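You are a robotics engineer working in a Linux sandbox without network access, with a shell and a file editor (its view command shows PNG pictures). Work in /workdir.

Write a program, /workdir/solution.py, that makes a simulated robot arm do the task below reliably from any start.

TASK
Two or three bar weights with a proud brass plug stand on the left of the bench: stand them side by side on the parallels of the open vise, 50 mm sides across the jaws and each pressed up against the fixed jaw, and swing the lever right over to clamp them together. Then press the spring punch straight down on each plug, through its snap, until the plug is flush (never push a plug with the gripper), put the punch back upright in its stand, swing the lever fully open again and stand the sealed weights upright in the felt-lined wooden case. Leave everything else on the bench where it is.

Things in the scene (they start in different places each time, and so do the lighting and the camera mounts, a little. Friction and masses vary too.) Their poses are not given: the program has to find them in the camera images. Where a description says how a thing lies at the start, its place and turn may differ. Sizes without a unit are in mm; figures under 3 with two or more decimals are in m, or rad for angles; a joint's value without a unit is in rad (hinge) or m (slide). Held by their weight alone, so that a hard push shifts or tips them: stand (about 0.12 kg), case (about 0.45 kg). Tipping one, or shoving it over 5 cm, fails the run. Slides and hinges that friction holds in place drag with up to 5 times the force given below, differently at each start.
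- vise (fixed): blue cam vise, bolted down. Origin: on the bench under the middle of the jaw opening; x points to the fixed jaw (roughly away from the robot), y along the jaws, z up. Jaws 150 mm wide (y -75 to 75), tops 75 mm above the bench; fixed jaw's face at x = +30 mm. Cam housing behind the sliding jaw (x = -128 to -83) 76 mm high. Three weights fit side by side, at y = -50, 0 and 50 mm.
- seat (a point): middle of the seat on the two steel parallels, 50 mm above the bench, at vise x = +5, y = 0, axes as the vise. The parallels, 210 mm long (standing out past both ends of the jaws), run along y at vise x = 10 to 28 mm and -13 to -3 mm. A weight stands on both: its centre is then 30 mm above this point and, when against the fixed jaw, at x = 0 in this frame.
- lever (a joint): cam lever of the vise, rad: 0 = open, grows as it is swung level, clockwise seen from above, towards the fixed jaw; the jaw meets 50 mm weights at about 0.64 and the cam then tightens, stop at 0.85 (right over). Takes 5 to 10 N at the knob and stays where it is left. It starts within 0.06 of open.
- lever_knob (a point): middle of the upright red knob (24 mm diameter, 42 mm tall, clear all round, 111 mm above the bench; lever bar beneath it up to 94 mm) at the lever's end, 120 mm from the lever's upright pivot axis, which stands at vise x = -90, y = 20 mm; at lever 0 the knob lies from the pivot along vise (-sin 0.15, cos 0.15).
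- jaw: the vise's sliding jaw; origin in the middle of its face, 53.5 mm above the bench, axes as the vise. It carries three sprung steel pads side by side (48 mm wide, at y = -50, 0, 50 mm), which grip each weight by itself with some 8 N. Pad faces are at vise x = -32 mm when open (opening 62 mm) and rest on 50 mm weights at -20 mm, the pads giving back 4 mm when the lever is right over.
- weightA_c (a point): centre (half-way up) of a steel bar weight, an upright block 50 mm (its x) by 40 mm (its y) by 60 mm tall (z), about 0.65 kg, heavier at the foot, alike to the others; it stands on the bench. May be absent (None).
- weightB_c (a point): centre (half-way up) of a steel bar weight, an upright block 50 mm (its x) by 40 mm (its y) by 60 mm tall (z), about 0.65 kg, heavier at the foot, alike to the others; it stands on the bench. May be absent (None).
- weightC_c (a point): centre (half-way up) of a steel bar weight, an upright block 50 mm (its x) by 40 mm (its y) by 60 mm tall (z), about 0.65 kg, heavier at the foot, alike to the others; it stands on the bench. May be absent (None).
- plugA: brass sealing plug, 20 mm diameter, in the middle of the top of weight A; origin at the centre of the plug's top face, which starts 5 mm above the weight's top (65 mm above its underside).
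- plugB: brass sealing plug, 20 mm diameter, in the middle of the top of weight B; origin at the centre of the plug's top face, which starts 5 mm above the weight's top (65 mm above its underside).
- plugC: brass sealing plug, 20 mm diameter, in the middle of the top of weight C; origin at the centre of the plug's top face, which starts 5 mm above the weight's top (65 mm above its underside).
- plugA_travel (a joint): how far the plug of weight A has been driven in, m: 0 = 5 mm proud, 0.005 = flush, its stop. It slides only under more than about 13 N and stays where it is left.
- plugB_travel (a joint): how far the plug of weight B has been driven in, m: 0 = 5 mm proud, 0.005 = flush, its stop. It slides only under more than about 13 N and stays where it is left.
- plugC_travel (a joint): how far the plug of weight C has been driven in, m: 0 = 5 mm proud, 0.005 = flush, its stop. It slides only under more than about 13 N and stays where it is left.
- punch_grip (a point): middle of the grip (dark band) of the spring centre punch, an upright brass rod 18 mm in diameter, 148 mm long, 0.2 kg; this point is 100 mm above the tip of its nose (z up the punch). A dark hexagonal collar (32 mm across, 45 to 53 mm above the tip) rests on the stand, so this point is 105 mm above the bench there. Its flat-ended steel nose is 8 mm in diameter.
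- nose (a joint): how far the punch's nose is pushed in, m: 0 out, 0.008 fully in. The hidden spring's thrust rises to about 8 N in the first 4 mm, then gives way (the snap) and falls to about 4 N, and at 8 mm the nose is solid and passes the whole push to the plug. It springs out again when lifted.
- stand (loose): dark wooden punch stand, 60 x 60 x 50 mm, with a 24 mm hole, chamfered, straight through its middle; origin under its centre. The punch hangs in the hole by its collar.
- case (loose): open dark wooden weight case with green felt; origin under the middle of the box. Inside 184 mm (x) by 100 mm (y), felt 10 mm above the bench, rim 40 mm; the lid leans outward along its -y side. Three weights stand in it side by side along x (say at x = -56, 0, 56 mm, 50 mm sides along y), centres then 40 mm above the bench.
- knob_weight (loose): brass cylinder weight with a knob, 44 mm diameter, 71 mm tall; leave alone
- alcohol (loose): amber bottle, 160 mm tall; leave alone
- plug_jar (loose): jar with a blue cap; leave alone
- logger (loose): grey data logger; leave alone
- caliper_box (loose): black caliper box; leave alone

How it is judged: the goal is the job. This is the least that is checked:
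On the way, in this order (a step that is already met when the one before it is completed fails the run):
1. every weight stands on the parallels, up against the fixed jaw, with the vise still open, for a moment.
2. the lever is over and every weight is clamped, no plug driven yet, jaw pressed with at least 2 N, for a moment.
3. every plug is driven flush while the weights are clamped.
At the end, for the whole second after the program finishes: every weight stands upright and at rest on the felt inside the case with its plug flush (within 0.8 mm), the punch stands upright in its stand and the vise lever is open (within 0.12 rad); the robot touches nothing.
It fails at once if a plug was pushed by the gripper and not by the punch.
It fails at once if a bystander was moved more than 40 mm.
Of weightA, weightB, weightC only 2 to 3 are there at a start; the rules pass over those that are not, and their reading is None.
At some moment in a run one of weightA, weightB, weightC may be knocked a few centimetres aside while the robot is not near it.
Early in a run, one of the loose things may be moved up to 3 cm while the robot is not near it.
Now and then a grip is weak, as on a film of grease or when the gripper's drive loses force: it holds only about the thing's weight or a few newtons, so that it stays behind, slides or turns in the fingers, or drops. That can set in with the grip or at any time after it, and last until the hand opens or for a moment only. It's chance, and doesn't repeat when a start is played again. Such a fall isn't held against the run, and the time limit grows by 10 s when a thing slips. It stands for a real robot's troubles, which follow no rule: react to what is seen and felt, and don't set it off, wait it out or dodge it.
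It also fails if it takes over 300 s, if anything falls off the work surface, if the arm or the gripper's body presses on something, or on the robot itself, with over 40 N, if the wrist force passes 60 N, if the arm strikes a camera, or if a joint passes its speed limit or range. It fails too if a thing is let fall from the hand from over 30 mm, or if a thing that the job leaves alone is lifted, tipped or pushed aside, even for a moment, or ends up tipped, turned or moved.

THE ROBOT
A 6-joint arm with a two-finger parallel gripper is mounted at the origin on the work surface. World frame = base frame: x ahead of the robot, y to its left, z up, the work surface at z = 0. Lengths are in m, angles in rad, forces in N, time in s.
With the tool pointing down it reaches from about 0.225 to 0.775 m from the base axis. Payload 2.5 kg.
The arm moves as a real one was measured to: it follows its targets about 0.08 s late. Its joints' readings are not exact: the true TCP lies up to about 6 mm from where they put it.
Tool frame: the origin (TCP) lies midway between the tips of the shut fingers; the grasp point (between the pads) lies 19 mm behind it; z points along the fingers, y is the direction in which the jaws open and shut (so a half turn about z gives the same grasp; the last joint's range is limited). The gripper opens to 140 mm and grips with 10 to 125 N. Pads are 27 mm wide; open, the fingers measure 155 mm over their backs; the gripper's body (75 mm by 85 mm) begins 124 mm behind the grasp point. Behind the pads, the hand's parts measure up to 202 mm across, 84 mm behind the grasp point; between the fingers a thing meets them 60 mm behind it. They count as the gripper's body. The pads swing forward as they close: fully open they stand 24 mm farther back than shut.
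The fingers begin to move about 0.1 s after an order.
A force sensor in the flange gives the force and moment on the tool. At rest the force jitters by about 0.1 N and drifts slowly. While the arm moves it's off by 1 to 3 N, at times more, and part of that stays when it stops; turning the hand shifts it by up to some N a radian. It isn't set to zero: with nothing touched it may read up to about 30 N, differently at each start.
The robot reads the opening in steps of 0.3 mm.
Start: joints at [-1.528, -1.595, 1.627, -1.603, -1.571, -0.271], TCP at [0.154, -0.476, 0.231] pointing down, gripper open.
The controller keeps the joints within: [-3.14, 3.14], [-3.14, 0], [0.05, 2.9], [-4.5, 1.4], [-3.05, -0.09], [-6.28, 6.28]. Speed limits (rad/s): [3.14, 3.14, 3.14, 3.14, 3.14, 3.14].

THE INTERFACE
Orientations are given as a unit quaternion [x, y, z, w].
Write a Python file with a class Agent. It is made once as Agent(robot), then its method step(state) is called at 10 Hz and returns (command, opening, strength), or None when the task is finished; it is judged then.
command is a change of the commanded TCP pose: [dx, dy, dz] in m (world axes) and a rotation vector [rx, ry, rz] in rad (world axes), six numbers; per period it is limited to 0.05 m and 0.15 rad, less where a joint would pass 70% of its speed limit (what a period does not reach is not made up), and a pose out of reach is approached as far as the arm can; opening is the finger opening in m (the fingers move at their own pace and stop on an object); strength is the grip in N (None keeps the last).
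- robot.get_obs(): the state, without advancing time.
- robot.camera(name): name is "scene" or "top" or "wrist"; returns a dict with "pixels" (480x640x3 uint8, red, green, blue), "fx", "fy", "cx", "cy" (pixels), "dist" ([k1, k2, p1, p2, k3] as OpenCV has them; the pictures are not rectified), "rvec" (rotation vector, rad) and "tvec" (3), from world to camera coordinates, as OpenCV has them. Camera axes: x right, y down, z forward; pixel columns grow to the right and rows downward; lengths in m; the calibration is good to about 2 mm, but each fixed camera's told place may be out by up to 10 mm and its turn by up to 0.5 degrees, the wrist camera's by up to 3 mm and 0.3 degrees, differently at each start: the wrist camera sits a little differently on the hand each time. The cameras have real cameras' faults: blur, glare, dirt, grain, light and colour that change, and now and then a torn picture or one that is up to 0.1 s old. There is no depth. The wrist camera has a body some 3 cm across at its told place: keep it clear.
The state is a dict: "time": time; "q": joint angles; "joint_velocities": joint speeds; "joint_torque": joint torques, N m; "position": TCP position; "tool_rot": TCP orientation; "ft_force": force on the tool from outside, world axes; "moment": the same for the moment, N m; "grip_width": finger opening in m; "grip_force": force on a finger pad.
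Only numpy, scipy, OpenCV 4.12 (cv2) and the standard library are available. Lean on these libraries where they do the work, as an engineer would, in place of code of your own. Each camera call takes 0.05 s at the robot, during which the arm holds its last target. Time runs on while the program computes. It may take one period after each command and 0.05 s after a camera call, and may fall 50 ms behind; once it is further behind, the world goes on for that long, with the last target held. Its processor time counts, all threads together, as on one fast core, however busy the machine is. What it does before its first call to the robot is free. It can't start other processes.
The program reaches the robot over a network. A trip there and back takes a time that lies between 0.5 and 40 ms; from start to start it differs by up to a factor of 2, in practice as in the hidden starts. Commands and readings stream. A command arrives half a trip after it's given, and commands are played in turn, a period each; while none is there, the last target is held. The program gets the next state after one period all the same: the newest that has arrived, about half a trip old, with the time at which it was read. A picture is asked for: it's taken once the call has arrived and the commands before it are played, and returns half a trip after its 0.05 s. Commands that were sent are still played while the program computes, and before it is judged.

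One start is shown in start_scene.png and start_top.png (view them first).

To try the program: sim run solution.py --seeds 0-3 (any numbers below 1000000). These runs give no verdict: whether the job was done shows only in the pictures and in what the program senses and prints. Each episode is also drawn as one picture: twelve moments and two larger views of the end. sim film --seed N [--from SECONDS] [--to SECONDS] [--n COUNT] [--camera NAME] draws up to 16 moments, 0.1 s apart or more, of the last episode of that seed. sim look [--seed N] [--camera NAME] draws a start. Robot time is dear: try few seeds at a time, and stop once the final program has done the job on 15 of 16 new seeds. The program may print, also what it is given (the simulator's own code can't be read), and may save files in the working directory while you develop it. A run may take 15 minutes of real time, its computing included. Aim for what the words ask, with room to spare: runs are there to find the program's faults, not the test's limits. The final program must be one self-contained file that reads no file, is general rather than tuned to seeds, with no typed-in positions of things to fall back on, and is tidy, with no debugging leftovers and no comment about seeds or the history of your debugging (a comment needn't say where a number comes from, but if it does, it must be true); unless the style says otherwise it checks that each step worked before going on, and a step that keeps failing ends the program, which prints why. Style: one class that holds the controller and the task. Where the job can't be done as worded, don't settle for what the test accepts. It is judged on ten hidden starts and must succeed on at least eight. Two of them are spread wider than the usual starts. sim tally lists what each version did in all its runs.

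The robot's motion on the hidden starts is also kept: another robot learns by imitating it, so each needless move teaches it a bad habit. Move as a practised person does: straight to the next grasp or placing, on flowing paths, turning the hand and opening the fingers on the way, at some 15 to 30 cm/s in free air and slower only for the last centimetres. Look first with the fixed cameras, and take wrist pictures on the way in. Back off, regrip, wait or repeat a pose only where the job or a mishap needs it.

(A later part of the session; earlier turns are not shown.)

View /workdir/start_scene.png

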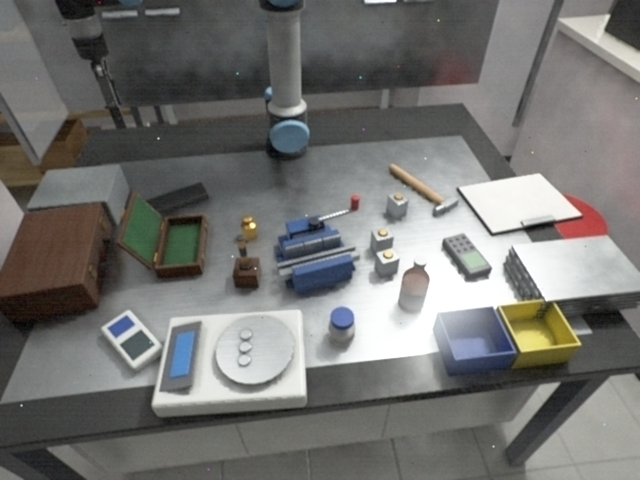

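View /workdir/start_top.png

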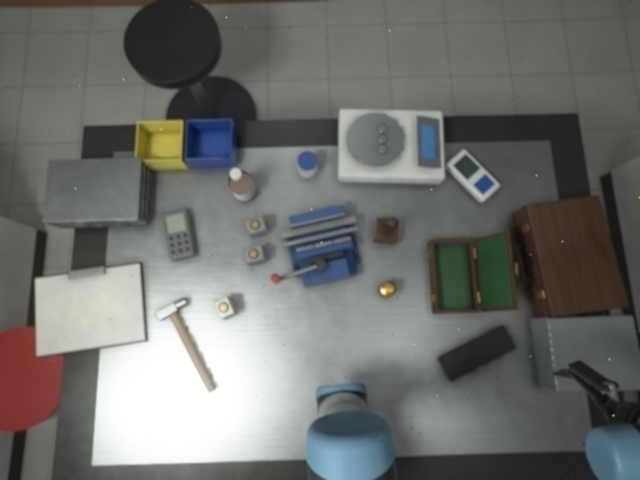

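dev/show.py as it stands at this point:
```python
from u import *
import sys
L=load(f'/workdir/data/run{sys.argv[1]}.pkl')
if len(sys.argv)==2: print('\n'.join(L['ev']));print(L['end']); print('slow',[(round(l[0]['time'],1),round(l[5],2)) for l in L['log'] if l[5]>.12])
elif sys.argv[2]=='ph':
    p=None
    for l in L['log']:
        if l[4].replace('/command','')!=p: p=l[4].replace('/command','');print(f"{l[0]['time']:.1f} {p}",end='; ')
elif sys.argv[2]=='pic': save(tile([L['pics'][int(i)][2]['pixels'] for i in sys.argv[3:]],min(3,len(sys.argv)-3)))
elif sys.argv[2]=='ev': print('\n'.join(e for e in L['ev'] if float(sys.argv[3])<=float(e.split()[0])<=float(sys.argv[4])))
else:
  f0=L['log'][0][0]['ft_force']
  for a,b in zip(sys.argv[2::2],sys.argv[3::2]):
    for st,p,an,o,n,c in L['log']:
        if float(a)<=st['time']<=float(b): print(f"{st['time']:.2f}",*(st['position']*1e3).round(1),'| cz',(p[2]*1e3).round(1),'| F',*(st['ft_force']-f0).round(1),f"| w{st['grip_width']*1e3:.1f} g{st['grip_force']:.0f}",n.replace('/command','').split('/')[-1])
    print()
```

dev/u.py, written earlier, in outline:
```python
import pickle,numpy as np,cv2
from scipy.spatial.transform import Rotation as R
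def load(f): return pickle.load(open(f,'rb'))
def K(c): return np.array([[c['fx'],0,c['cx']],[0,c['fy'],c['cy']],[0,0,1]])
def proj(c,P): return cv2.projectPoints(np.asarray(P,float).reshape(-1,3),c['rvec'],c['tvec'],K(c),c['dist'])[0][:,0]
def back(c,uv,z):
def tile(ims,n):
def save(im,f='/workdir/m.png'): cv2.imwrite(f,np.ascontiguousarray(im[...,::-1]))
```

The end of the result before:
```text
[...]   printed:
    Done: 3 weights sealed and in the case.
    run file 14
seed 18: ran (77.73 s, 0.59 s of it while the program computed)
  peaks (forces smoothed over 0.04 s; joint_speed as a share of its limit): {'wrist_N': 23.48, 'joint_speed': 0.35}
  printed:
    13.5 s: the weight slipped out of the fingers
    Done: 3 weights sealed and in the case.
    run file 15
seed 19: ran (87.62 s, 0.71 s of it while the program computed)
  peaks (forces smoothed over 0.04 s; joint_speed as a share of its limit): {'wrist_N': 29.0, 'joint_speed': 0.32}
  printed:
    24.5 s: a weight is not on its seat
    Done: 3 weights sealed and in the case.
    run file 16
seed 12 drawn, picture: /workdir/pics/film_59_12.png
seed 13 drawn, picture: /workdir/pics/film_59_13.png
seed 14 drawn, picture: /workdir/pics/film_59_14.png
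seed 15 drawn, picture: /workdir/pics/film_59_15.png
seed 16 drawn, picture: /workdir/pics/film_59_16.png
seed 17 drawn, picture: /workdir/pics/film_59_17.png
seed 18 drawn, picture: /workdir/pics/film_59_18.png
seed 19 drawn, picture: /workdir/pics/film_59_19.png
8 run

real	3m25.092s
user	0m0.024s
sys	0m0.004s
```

```bash
cd /workdir/dev; python3 show.py 9 ev 1 7.3; python3 show.py 10 ev 1 7.7; for k in 13 16; do python3 show.py $k ev 6 26 | grep -e vise -e row -e ' 0.05 ' -e inhand;echo; done; python3 show.py 15 12.9 13.7; python3 show.py 15 ev 12 20; python3 show.py 13 8.3 10; python3 show.py 14 ev 0 90 | grep -e row -e inhand;  python3 -c "
from u import *
ims=[]
for k,t in ((9,7.2),(10,7.6),(13,25.3),(16,24.5)):
  L=load(f'../data/run{k}.pkl');ims+=[min(L['pics'],key=lambda p:abs(p[0]-t))[2]['pixels']]
save(tile(ims,2))"
```

View /workdir/m.png

```text
4.4 fit 6 wrist weight 0.43 1.00 [0.6001 0.2727 0.     0.2077] [-3.1 -2.1  0.  32.2]
4.4 fit 6 wrist knob 0.55 1.00 [0.5442 0.249  0.     0.    ] [-1.2  0.2  0.   0. ]
4.4 fit 6 wrist weight 0.11 0.19 [0.4    0.3012 0.     1.9087] [  -0.6   -4.1    0.  1350.4]
4.4 fit 6 wrist weight 0.40 1.00 [ 0.428   0.1473  0.     -0.36  ] [-0.8 -1.3  0.   0. ]
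4.4 fit 6 wrist bottle 0.46 1.00 [0.7048 0.2692 0.     0.    ] [2.5 2.  0.  0. ]
4.4 grasp [-1.3631  0.45  ] 0.074 room 0.0112 cost -0.9
5.6 inhand 7 17 [-2.4  2.6  6.6]
7.2 fit 8 wrist vise 0.10 0.38 [ 0.6369  0.0805  0.     -0.0919] [  1.1 -19.7   0.    5.2]
4.1 fit 6 wrist weight 0.50 1.00 [ 0.4814  0.2661  0.     -0.4661] [ 4.5 -2.8  0.  64.5]
4.1 fit 6 wrist knob 0.55 1.00 [0.5348 0.2292 0.     0.    ] [5.7 2.6 0.  0. ]
4.1 fit 6 wrist weight 0.43 1.00 [0.3862 0.2278 0.     0.1881] [ 1.9 -0.2  0.  17.5]
4.1 fit 6 wrist weight 0.06 0.11 [ 0.5673  0.2831  0.     -1.2518] [ -4.3   1.7   0.  308.2]
4.1 grasp [-2.0369  0.45  ] 0.074 room 0.0128 cost -0.7
5.4 inhand 7 17 [-1.3  1.1  3.8]
7.6 fit 8 wrist vise 0.10 0.23 [0.6521 0.1008 0.     0.1099] [  2.7  -0.2   0.  -10.4]
7.2 fit 8 wrist vise 0.32 0.50 [ 0.6126  0.0311  0.     -0.1058] [ 2.  -4.8  0.  20.8]
7.2 inhand 8 30 [-0.3  0.4  1. ]
12.5 inhand 10 17 [-0.6  1.   4. ]
14.3 row 11 1 -53:0.64 -17:0.17 -89:0.12 42:0.10 moved [0, 0, 0]
14.6 fit 12 wrist vise 0.46 0.72 [ 0.6139  0.0311  0.     -0.1058] [1.3 0.  0.  0. ]
14.6 inhand 12 30 [ 1.5 -1.  -1. ]
19.9 inhand 15 17 None
21.8 row 16 2 -3:0.71 -55:0.58 98:0.16 57:0.15 moved [0, 5, 0]
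22.2 fit 17 wrist vise 0.39 0.94 [ 0.6144  0.0316  0.     -0.114 ] [ 0.5  0.5  0.  -8.2]
25.3 row 18 3 -2:0.79 47:0.73 -53:0.70 -89:0.12 moved [0, 0, 0]
25.3 fit 18 wrist vise 0.39 0.91 [ 0.6146  0.0321  0.     -0.122 ] [ 0.2  0.5  0.  -8. ]
25.3 fit 18 wrist weight 0.62 1.00 [ 0.6109 -0.0186  0.05   -0.1379] [  0.3   5.3   0.  -32.1]
25.3 fit 18 wrist weight 0.78 1.00 [ 0.617   0.0295  0.05   -0.1013] [-1.  -1.2  0.   4.5]
25.3 fit 18 wrist weight 0.68 0.95 [ 0.6246  0.0796  0.05   -0.114 ] [ 0.3 -1.2  0.   0. ]

7.6 fit 8 wrist vise 0.30 0.49 [ 0.7092  0.1152  0.     -0.1569] [ 0.  -4.2  0.  14. ]
7.6 inhand 8 30 [-1.5  0.6  5. ]
12.8 inhand 10 17 [-2.2  0.9  5. ]
14.2 row 11 1 -69:0.58 24:0.19 -33:0.16 60:0.01 moved [0, 0, 19]
14.5 fit 12 wrist vise 0.39 0.67 [ 0.7097  0.1157  0.     -0.1552] [0.5 0.5 0.  1.7]
14.5 inhand 12 30 [ 1.5 -0.6 -2. ]
19.7 inhand 14 17 [-1.4 -0.3  4. ]
21.7 row 15 2 1:0.70 -70:0.54 40:0.17 85:0.07 moved [0, 0, 0]
21.9 fit 16 wrist vise 0.33 0.93 [ 0.7113  0.1166  0.     -0.1751] [  1.6   0.9   0.  -19.9]
21.9 inhand 16 30 [-0.7  0.5  4. ]
24.5 row 17 3 1:0.72 48:0.68 -70:0.45 89:0.04 moved [0, 0, 0]
24.5 fit 17 wrist vise 0.36 0.94 [ 0.7104  0.1166  0.     -0.1703] [-0.8  0.   0.   4.8]
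24.5 fit 17 wrist weight 0.50 1.00 [ 0.6943  0.0512  0.05   -0.2449] [ -7.9   4.7   0.  -87.9]
24.5 fit 17 wrist weight 0.72 1.00 [ 0.7131  0.1166  0.05   -0.1963] [ -0.6   1.5   0.  -41.1]
24.5 fit 17 wrist weight 0.59 0.93 [ 0.723   0.1639  0.05   -0.1612] [ 0.4 -1.5  0.  14. ]
25.9 row 18 3 1:0.62 -71:0.53 -35:0.24 38:0.06 moved [0, 0, 0]
25.9 fit 18 wrist weight 0.60 1.00 [ 0.6933  0.0517  0.05   -0.2076] [-1.   0.5  0.  37.3]
25.9 fit 18 wrist weight 0.64 0.66 [ 0.7131  0.1168  0.05   -0.2075] [  0.    0.2   0.  -11.2]

12.93 551.8 327.5 31.2 | cz 34.2 | F 1.2 0.5 1.6 | w48.9 g33 travel
13.09 551.6 327.4 31.5 | cz 43.6 | F 1.6 0.5 -2.5 | w48.9 g31 travel
13.19 551.4 327.2 35.3 | cz 57.3 | F 2.2 -0.3 -3.4 | w48.9 g30 travel
13.29 551.5 327.2 44.8 | cz 66.6 | F 1.9 -0.2 -2.9 | w48.6 g30 travel
13.39 551.7 327.0 57.3 | cz 75.9 | F -0.1 1.2 -1.6 | w47.8 g30 travel
13.49 553.2 323.4 67.4 | cz 75.9 | F 1.0 2.0 0.4 | w32.2 g0 pause
13.59 556.0 315.8 75.0 | cz 75.9 | F 2.2 -0.4 1.4 | w32.0 g0 pause
13.69 556.2 314.5 76.0 | cz 79.2 | F 0.3 0.8 -0.2 | w50.3 g0 travel

12.9 inhand 11 17 [-0.4  0.2  2. ]
13.7 grasp [-0.3847  0.    ] 0.074 room 0.0552 cost 0.3
13.7 grasp [-1.9677  0.    ] 0.074 room 0.0285 cost -1.6
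14.3 fit 12 wrist weight 0.40 1.00 [ 0.55    0.3284  0.     -0.3495] [-1.7  1.   0.  47.4]
14.3 fit 12 wrist plug 0.72 1.00 [ 0.5493  0.3292  0.     -0.3969] [-2.4  1.9  0.   0. ]
14.3 fit 12 wrist weight 0.39 1.00 [ 0.55    0.3284  0.     -0.36  ] [ 0.7 -0.8  0.  36.9]
14.3 fit 12 wrist knob 0.46 0.69 [0.5152 0.1942 0.     0.    ] [1.  3.9 0.  0. ]
14.3 fit 12 wrist weight 0.11 0.26 [0.477  0.4046 0.     0.6203] [  -5.7   -3.5    0.  -565.8]
14.3 grasp [-1.9203  0.    ] 0.074 room 0.0268 cost -1.6
15.6 inhand 13 17 [ 0. -0.  1.]
17.0 row 14 1 -54:0.57 -17:0.15 23:0.14 -90:0.11 moved [0, 0, 0]
17.4 fit 15 wrist vise 0.37 0.66 [0.6387 0.0736 0.     0.2014] [0.5 1.1 0.  5. ]
17.4 inhand 15 30 [-0.9  0.2  3. ]
19.7 grasp [-0.3847  0.    ] 0.074 room 0.1332 cost -0.3
19.7 grasp [-0.3847  0.    ] 0.074 room 0.1332 cost -0.3
8.32 607.4 -18.6 81.4 | cz 82.3 | F -1.1 0.4 0.2 | w48.9 g32 touch
8.43 607.2 -18.5 81.6 | cz 82.3 | F -1.3 0.6 -6.8 | w48.9 g31 touch
8.53 608.5 -18.6 81.7 | cz 82.3 | F -0.6 1.1 -7.4 | w48.9 g31 touch
8.62 609.9 -18.8 81.6 | cz 82.3 | F -1.8 0.9 -6.8 | w48.9 g31 touch
8.72 611.2 -19.0 81.6 | cz 82.3 | F -7.9 2.2 -0.9 | w48.9 g32 touch
8.82 611.3 -19.0 81.6 | cz 82.3 | F -9.5 1.8 -0.6 | w48.9 g32 release
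8.93 610.8 -18.9 81.6 | cz 82.3 | F -1.6 1.2 -7.0 | w48.9 g31 release
9.03 611.1 -19.0 82.2 | cz 85.5 | F -0.9 1.0 0.8 | w64.2 g0 travel
9.12 611.0 -19.0 82.9 | cz 95.1 | F -0.8 0.5 0.0 | w65.1 g0 travel
9.22 610.9 -19.0 86.8 | cz 111.0 | F -1.1 -0.3 -1.0 | w65.1 g0 travel
9.32 610.9 -19.0 96.9 | cz 125.5 | F -1.3 0.7 -1.0 | w65.1 g0 travel
9.43 611.2 -18.9 111.9 | cz 136.5 | F -2.3 0.1 -0.8 | w65.1 g0 travel
9.53 610.7 -17.3 126.0 | cz 145.3 | F -0.2 -0.6 -0.1 | w65.1 g0 travel
9.62 607.7 -8.6 137.0 | cz 151.7 | F 0.5 -0.9 1.2 | w65.1 g0 travel
9.72 601.9 8.8 145.6 | cz 155.8 | F 0.8 -1.7 -0.0 | w73.9 g0 travel
9.82 594.0 32.1 151.8 | cz 158.3 | F -0.2 0.8 -0.2 | w73.9 g0 travel
9.93 585.6 57.1 155.9 | cz 159.8 | F -0.9 0.6 -0.1 | w73.9 g0 travel

6.5 inhand 8 17 [0.4 0.2 4. ]
8.2 inhand 9 30 [-3.2  2.3  7. ]
13.8 inhand 11 17 [-1.6  1.6  7.5]
15.6 row 12 1 -50:0.24 10:0.08 -96:0.07 46:0.03 moved [0, 0, 0]
15.8 inhand 13 30 [-4.2  0.2  8.1]
21.4 inhand 15 17 [ 0.4 -0.1 -1. ]
22.8 row 16 2 3:0.66 -60:0.54 99:0.15 43:0.13 moved [0, 8, 0]
23.3 inhand 17 30 [-3.6  2.6  8. ]
26.4 row 18 3 5:0.73 45:0.71 -57:0.67 -93:0.11 moved [0, 0, 5]
34.9 row 23 3 -56:0.44 -100:0.18 -15:0.06 -105:0.00 moved [0, 0, 0]
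37.5 row 24 3 -56:0.64 5:0.41 -92:0.14 43:0.07 moved [0, 0, 0]
40.1 row 25 3 5:0.64 -56:0.64 44:0.43 -92:0.12 moved [0, 0, 0]
46.6 row 27 3 7:0.62 -54:0.59 44:0.56 -90:0.14 moved [4, 5, 0]
51.6 row 29 3 -56:0.70 6:0.53 -100:0.18 43:0.03 moved [0, 0, 0]
52.7 inhand 30 17 [ 0.8 -0.1 -1. ]
54.8 inhand 31 30 [-2.   0.9  4. ]
59.0 row 32 2 5:0.70 45:0.67 -36:0.19 -93:0.10 moved [0, 0, 0]
60.1 inhand 33 17 [ 1.2 -0.2 -2. ]
62.4 inhand 34 30 [-1.2  0.4  4. ]
66.8 row 35 1 45:0.65 5:0.17 -84:0.09 -47:0.07 moved [0, 0, 0]
67.8 inhand 36 17 [ 1.2 -0.2 -2. ]
70.3 inhand 37 30 [-2.   0.4  5. ]
```

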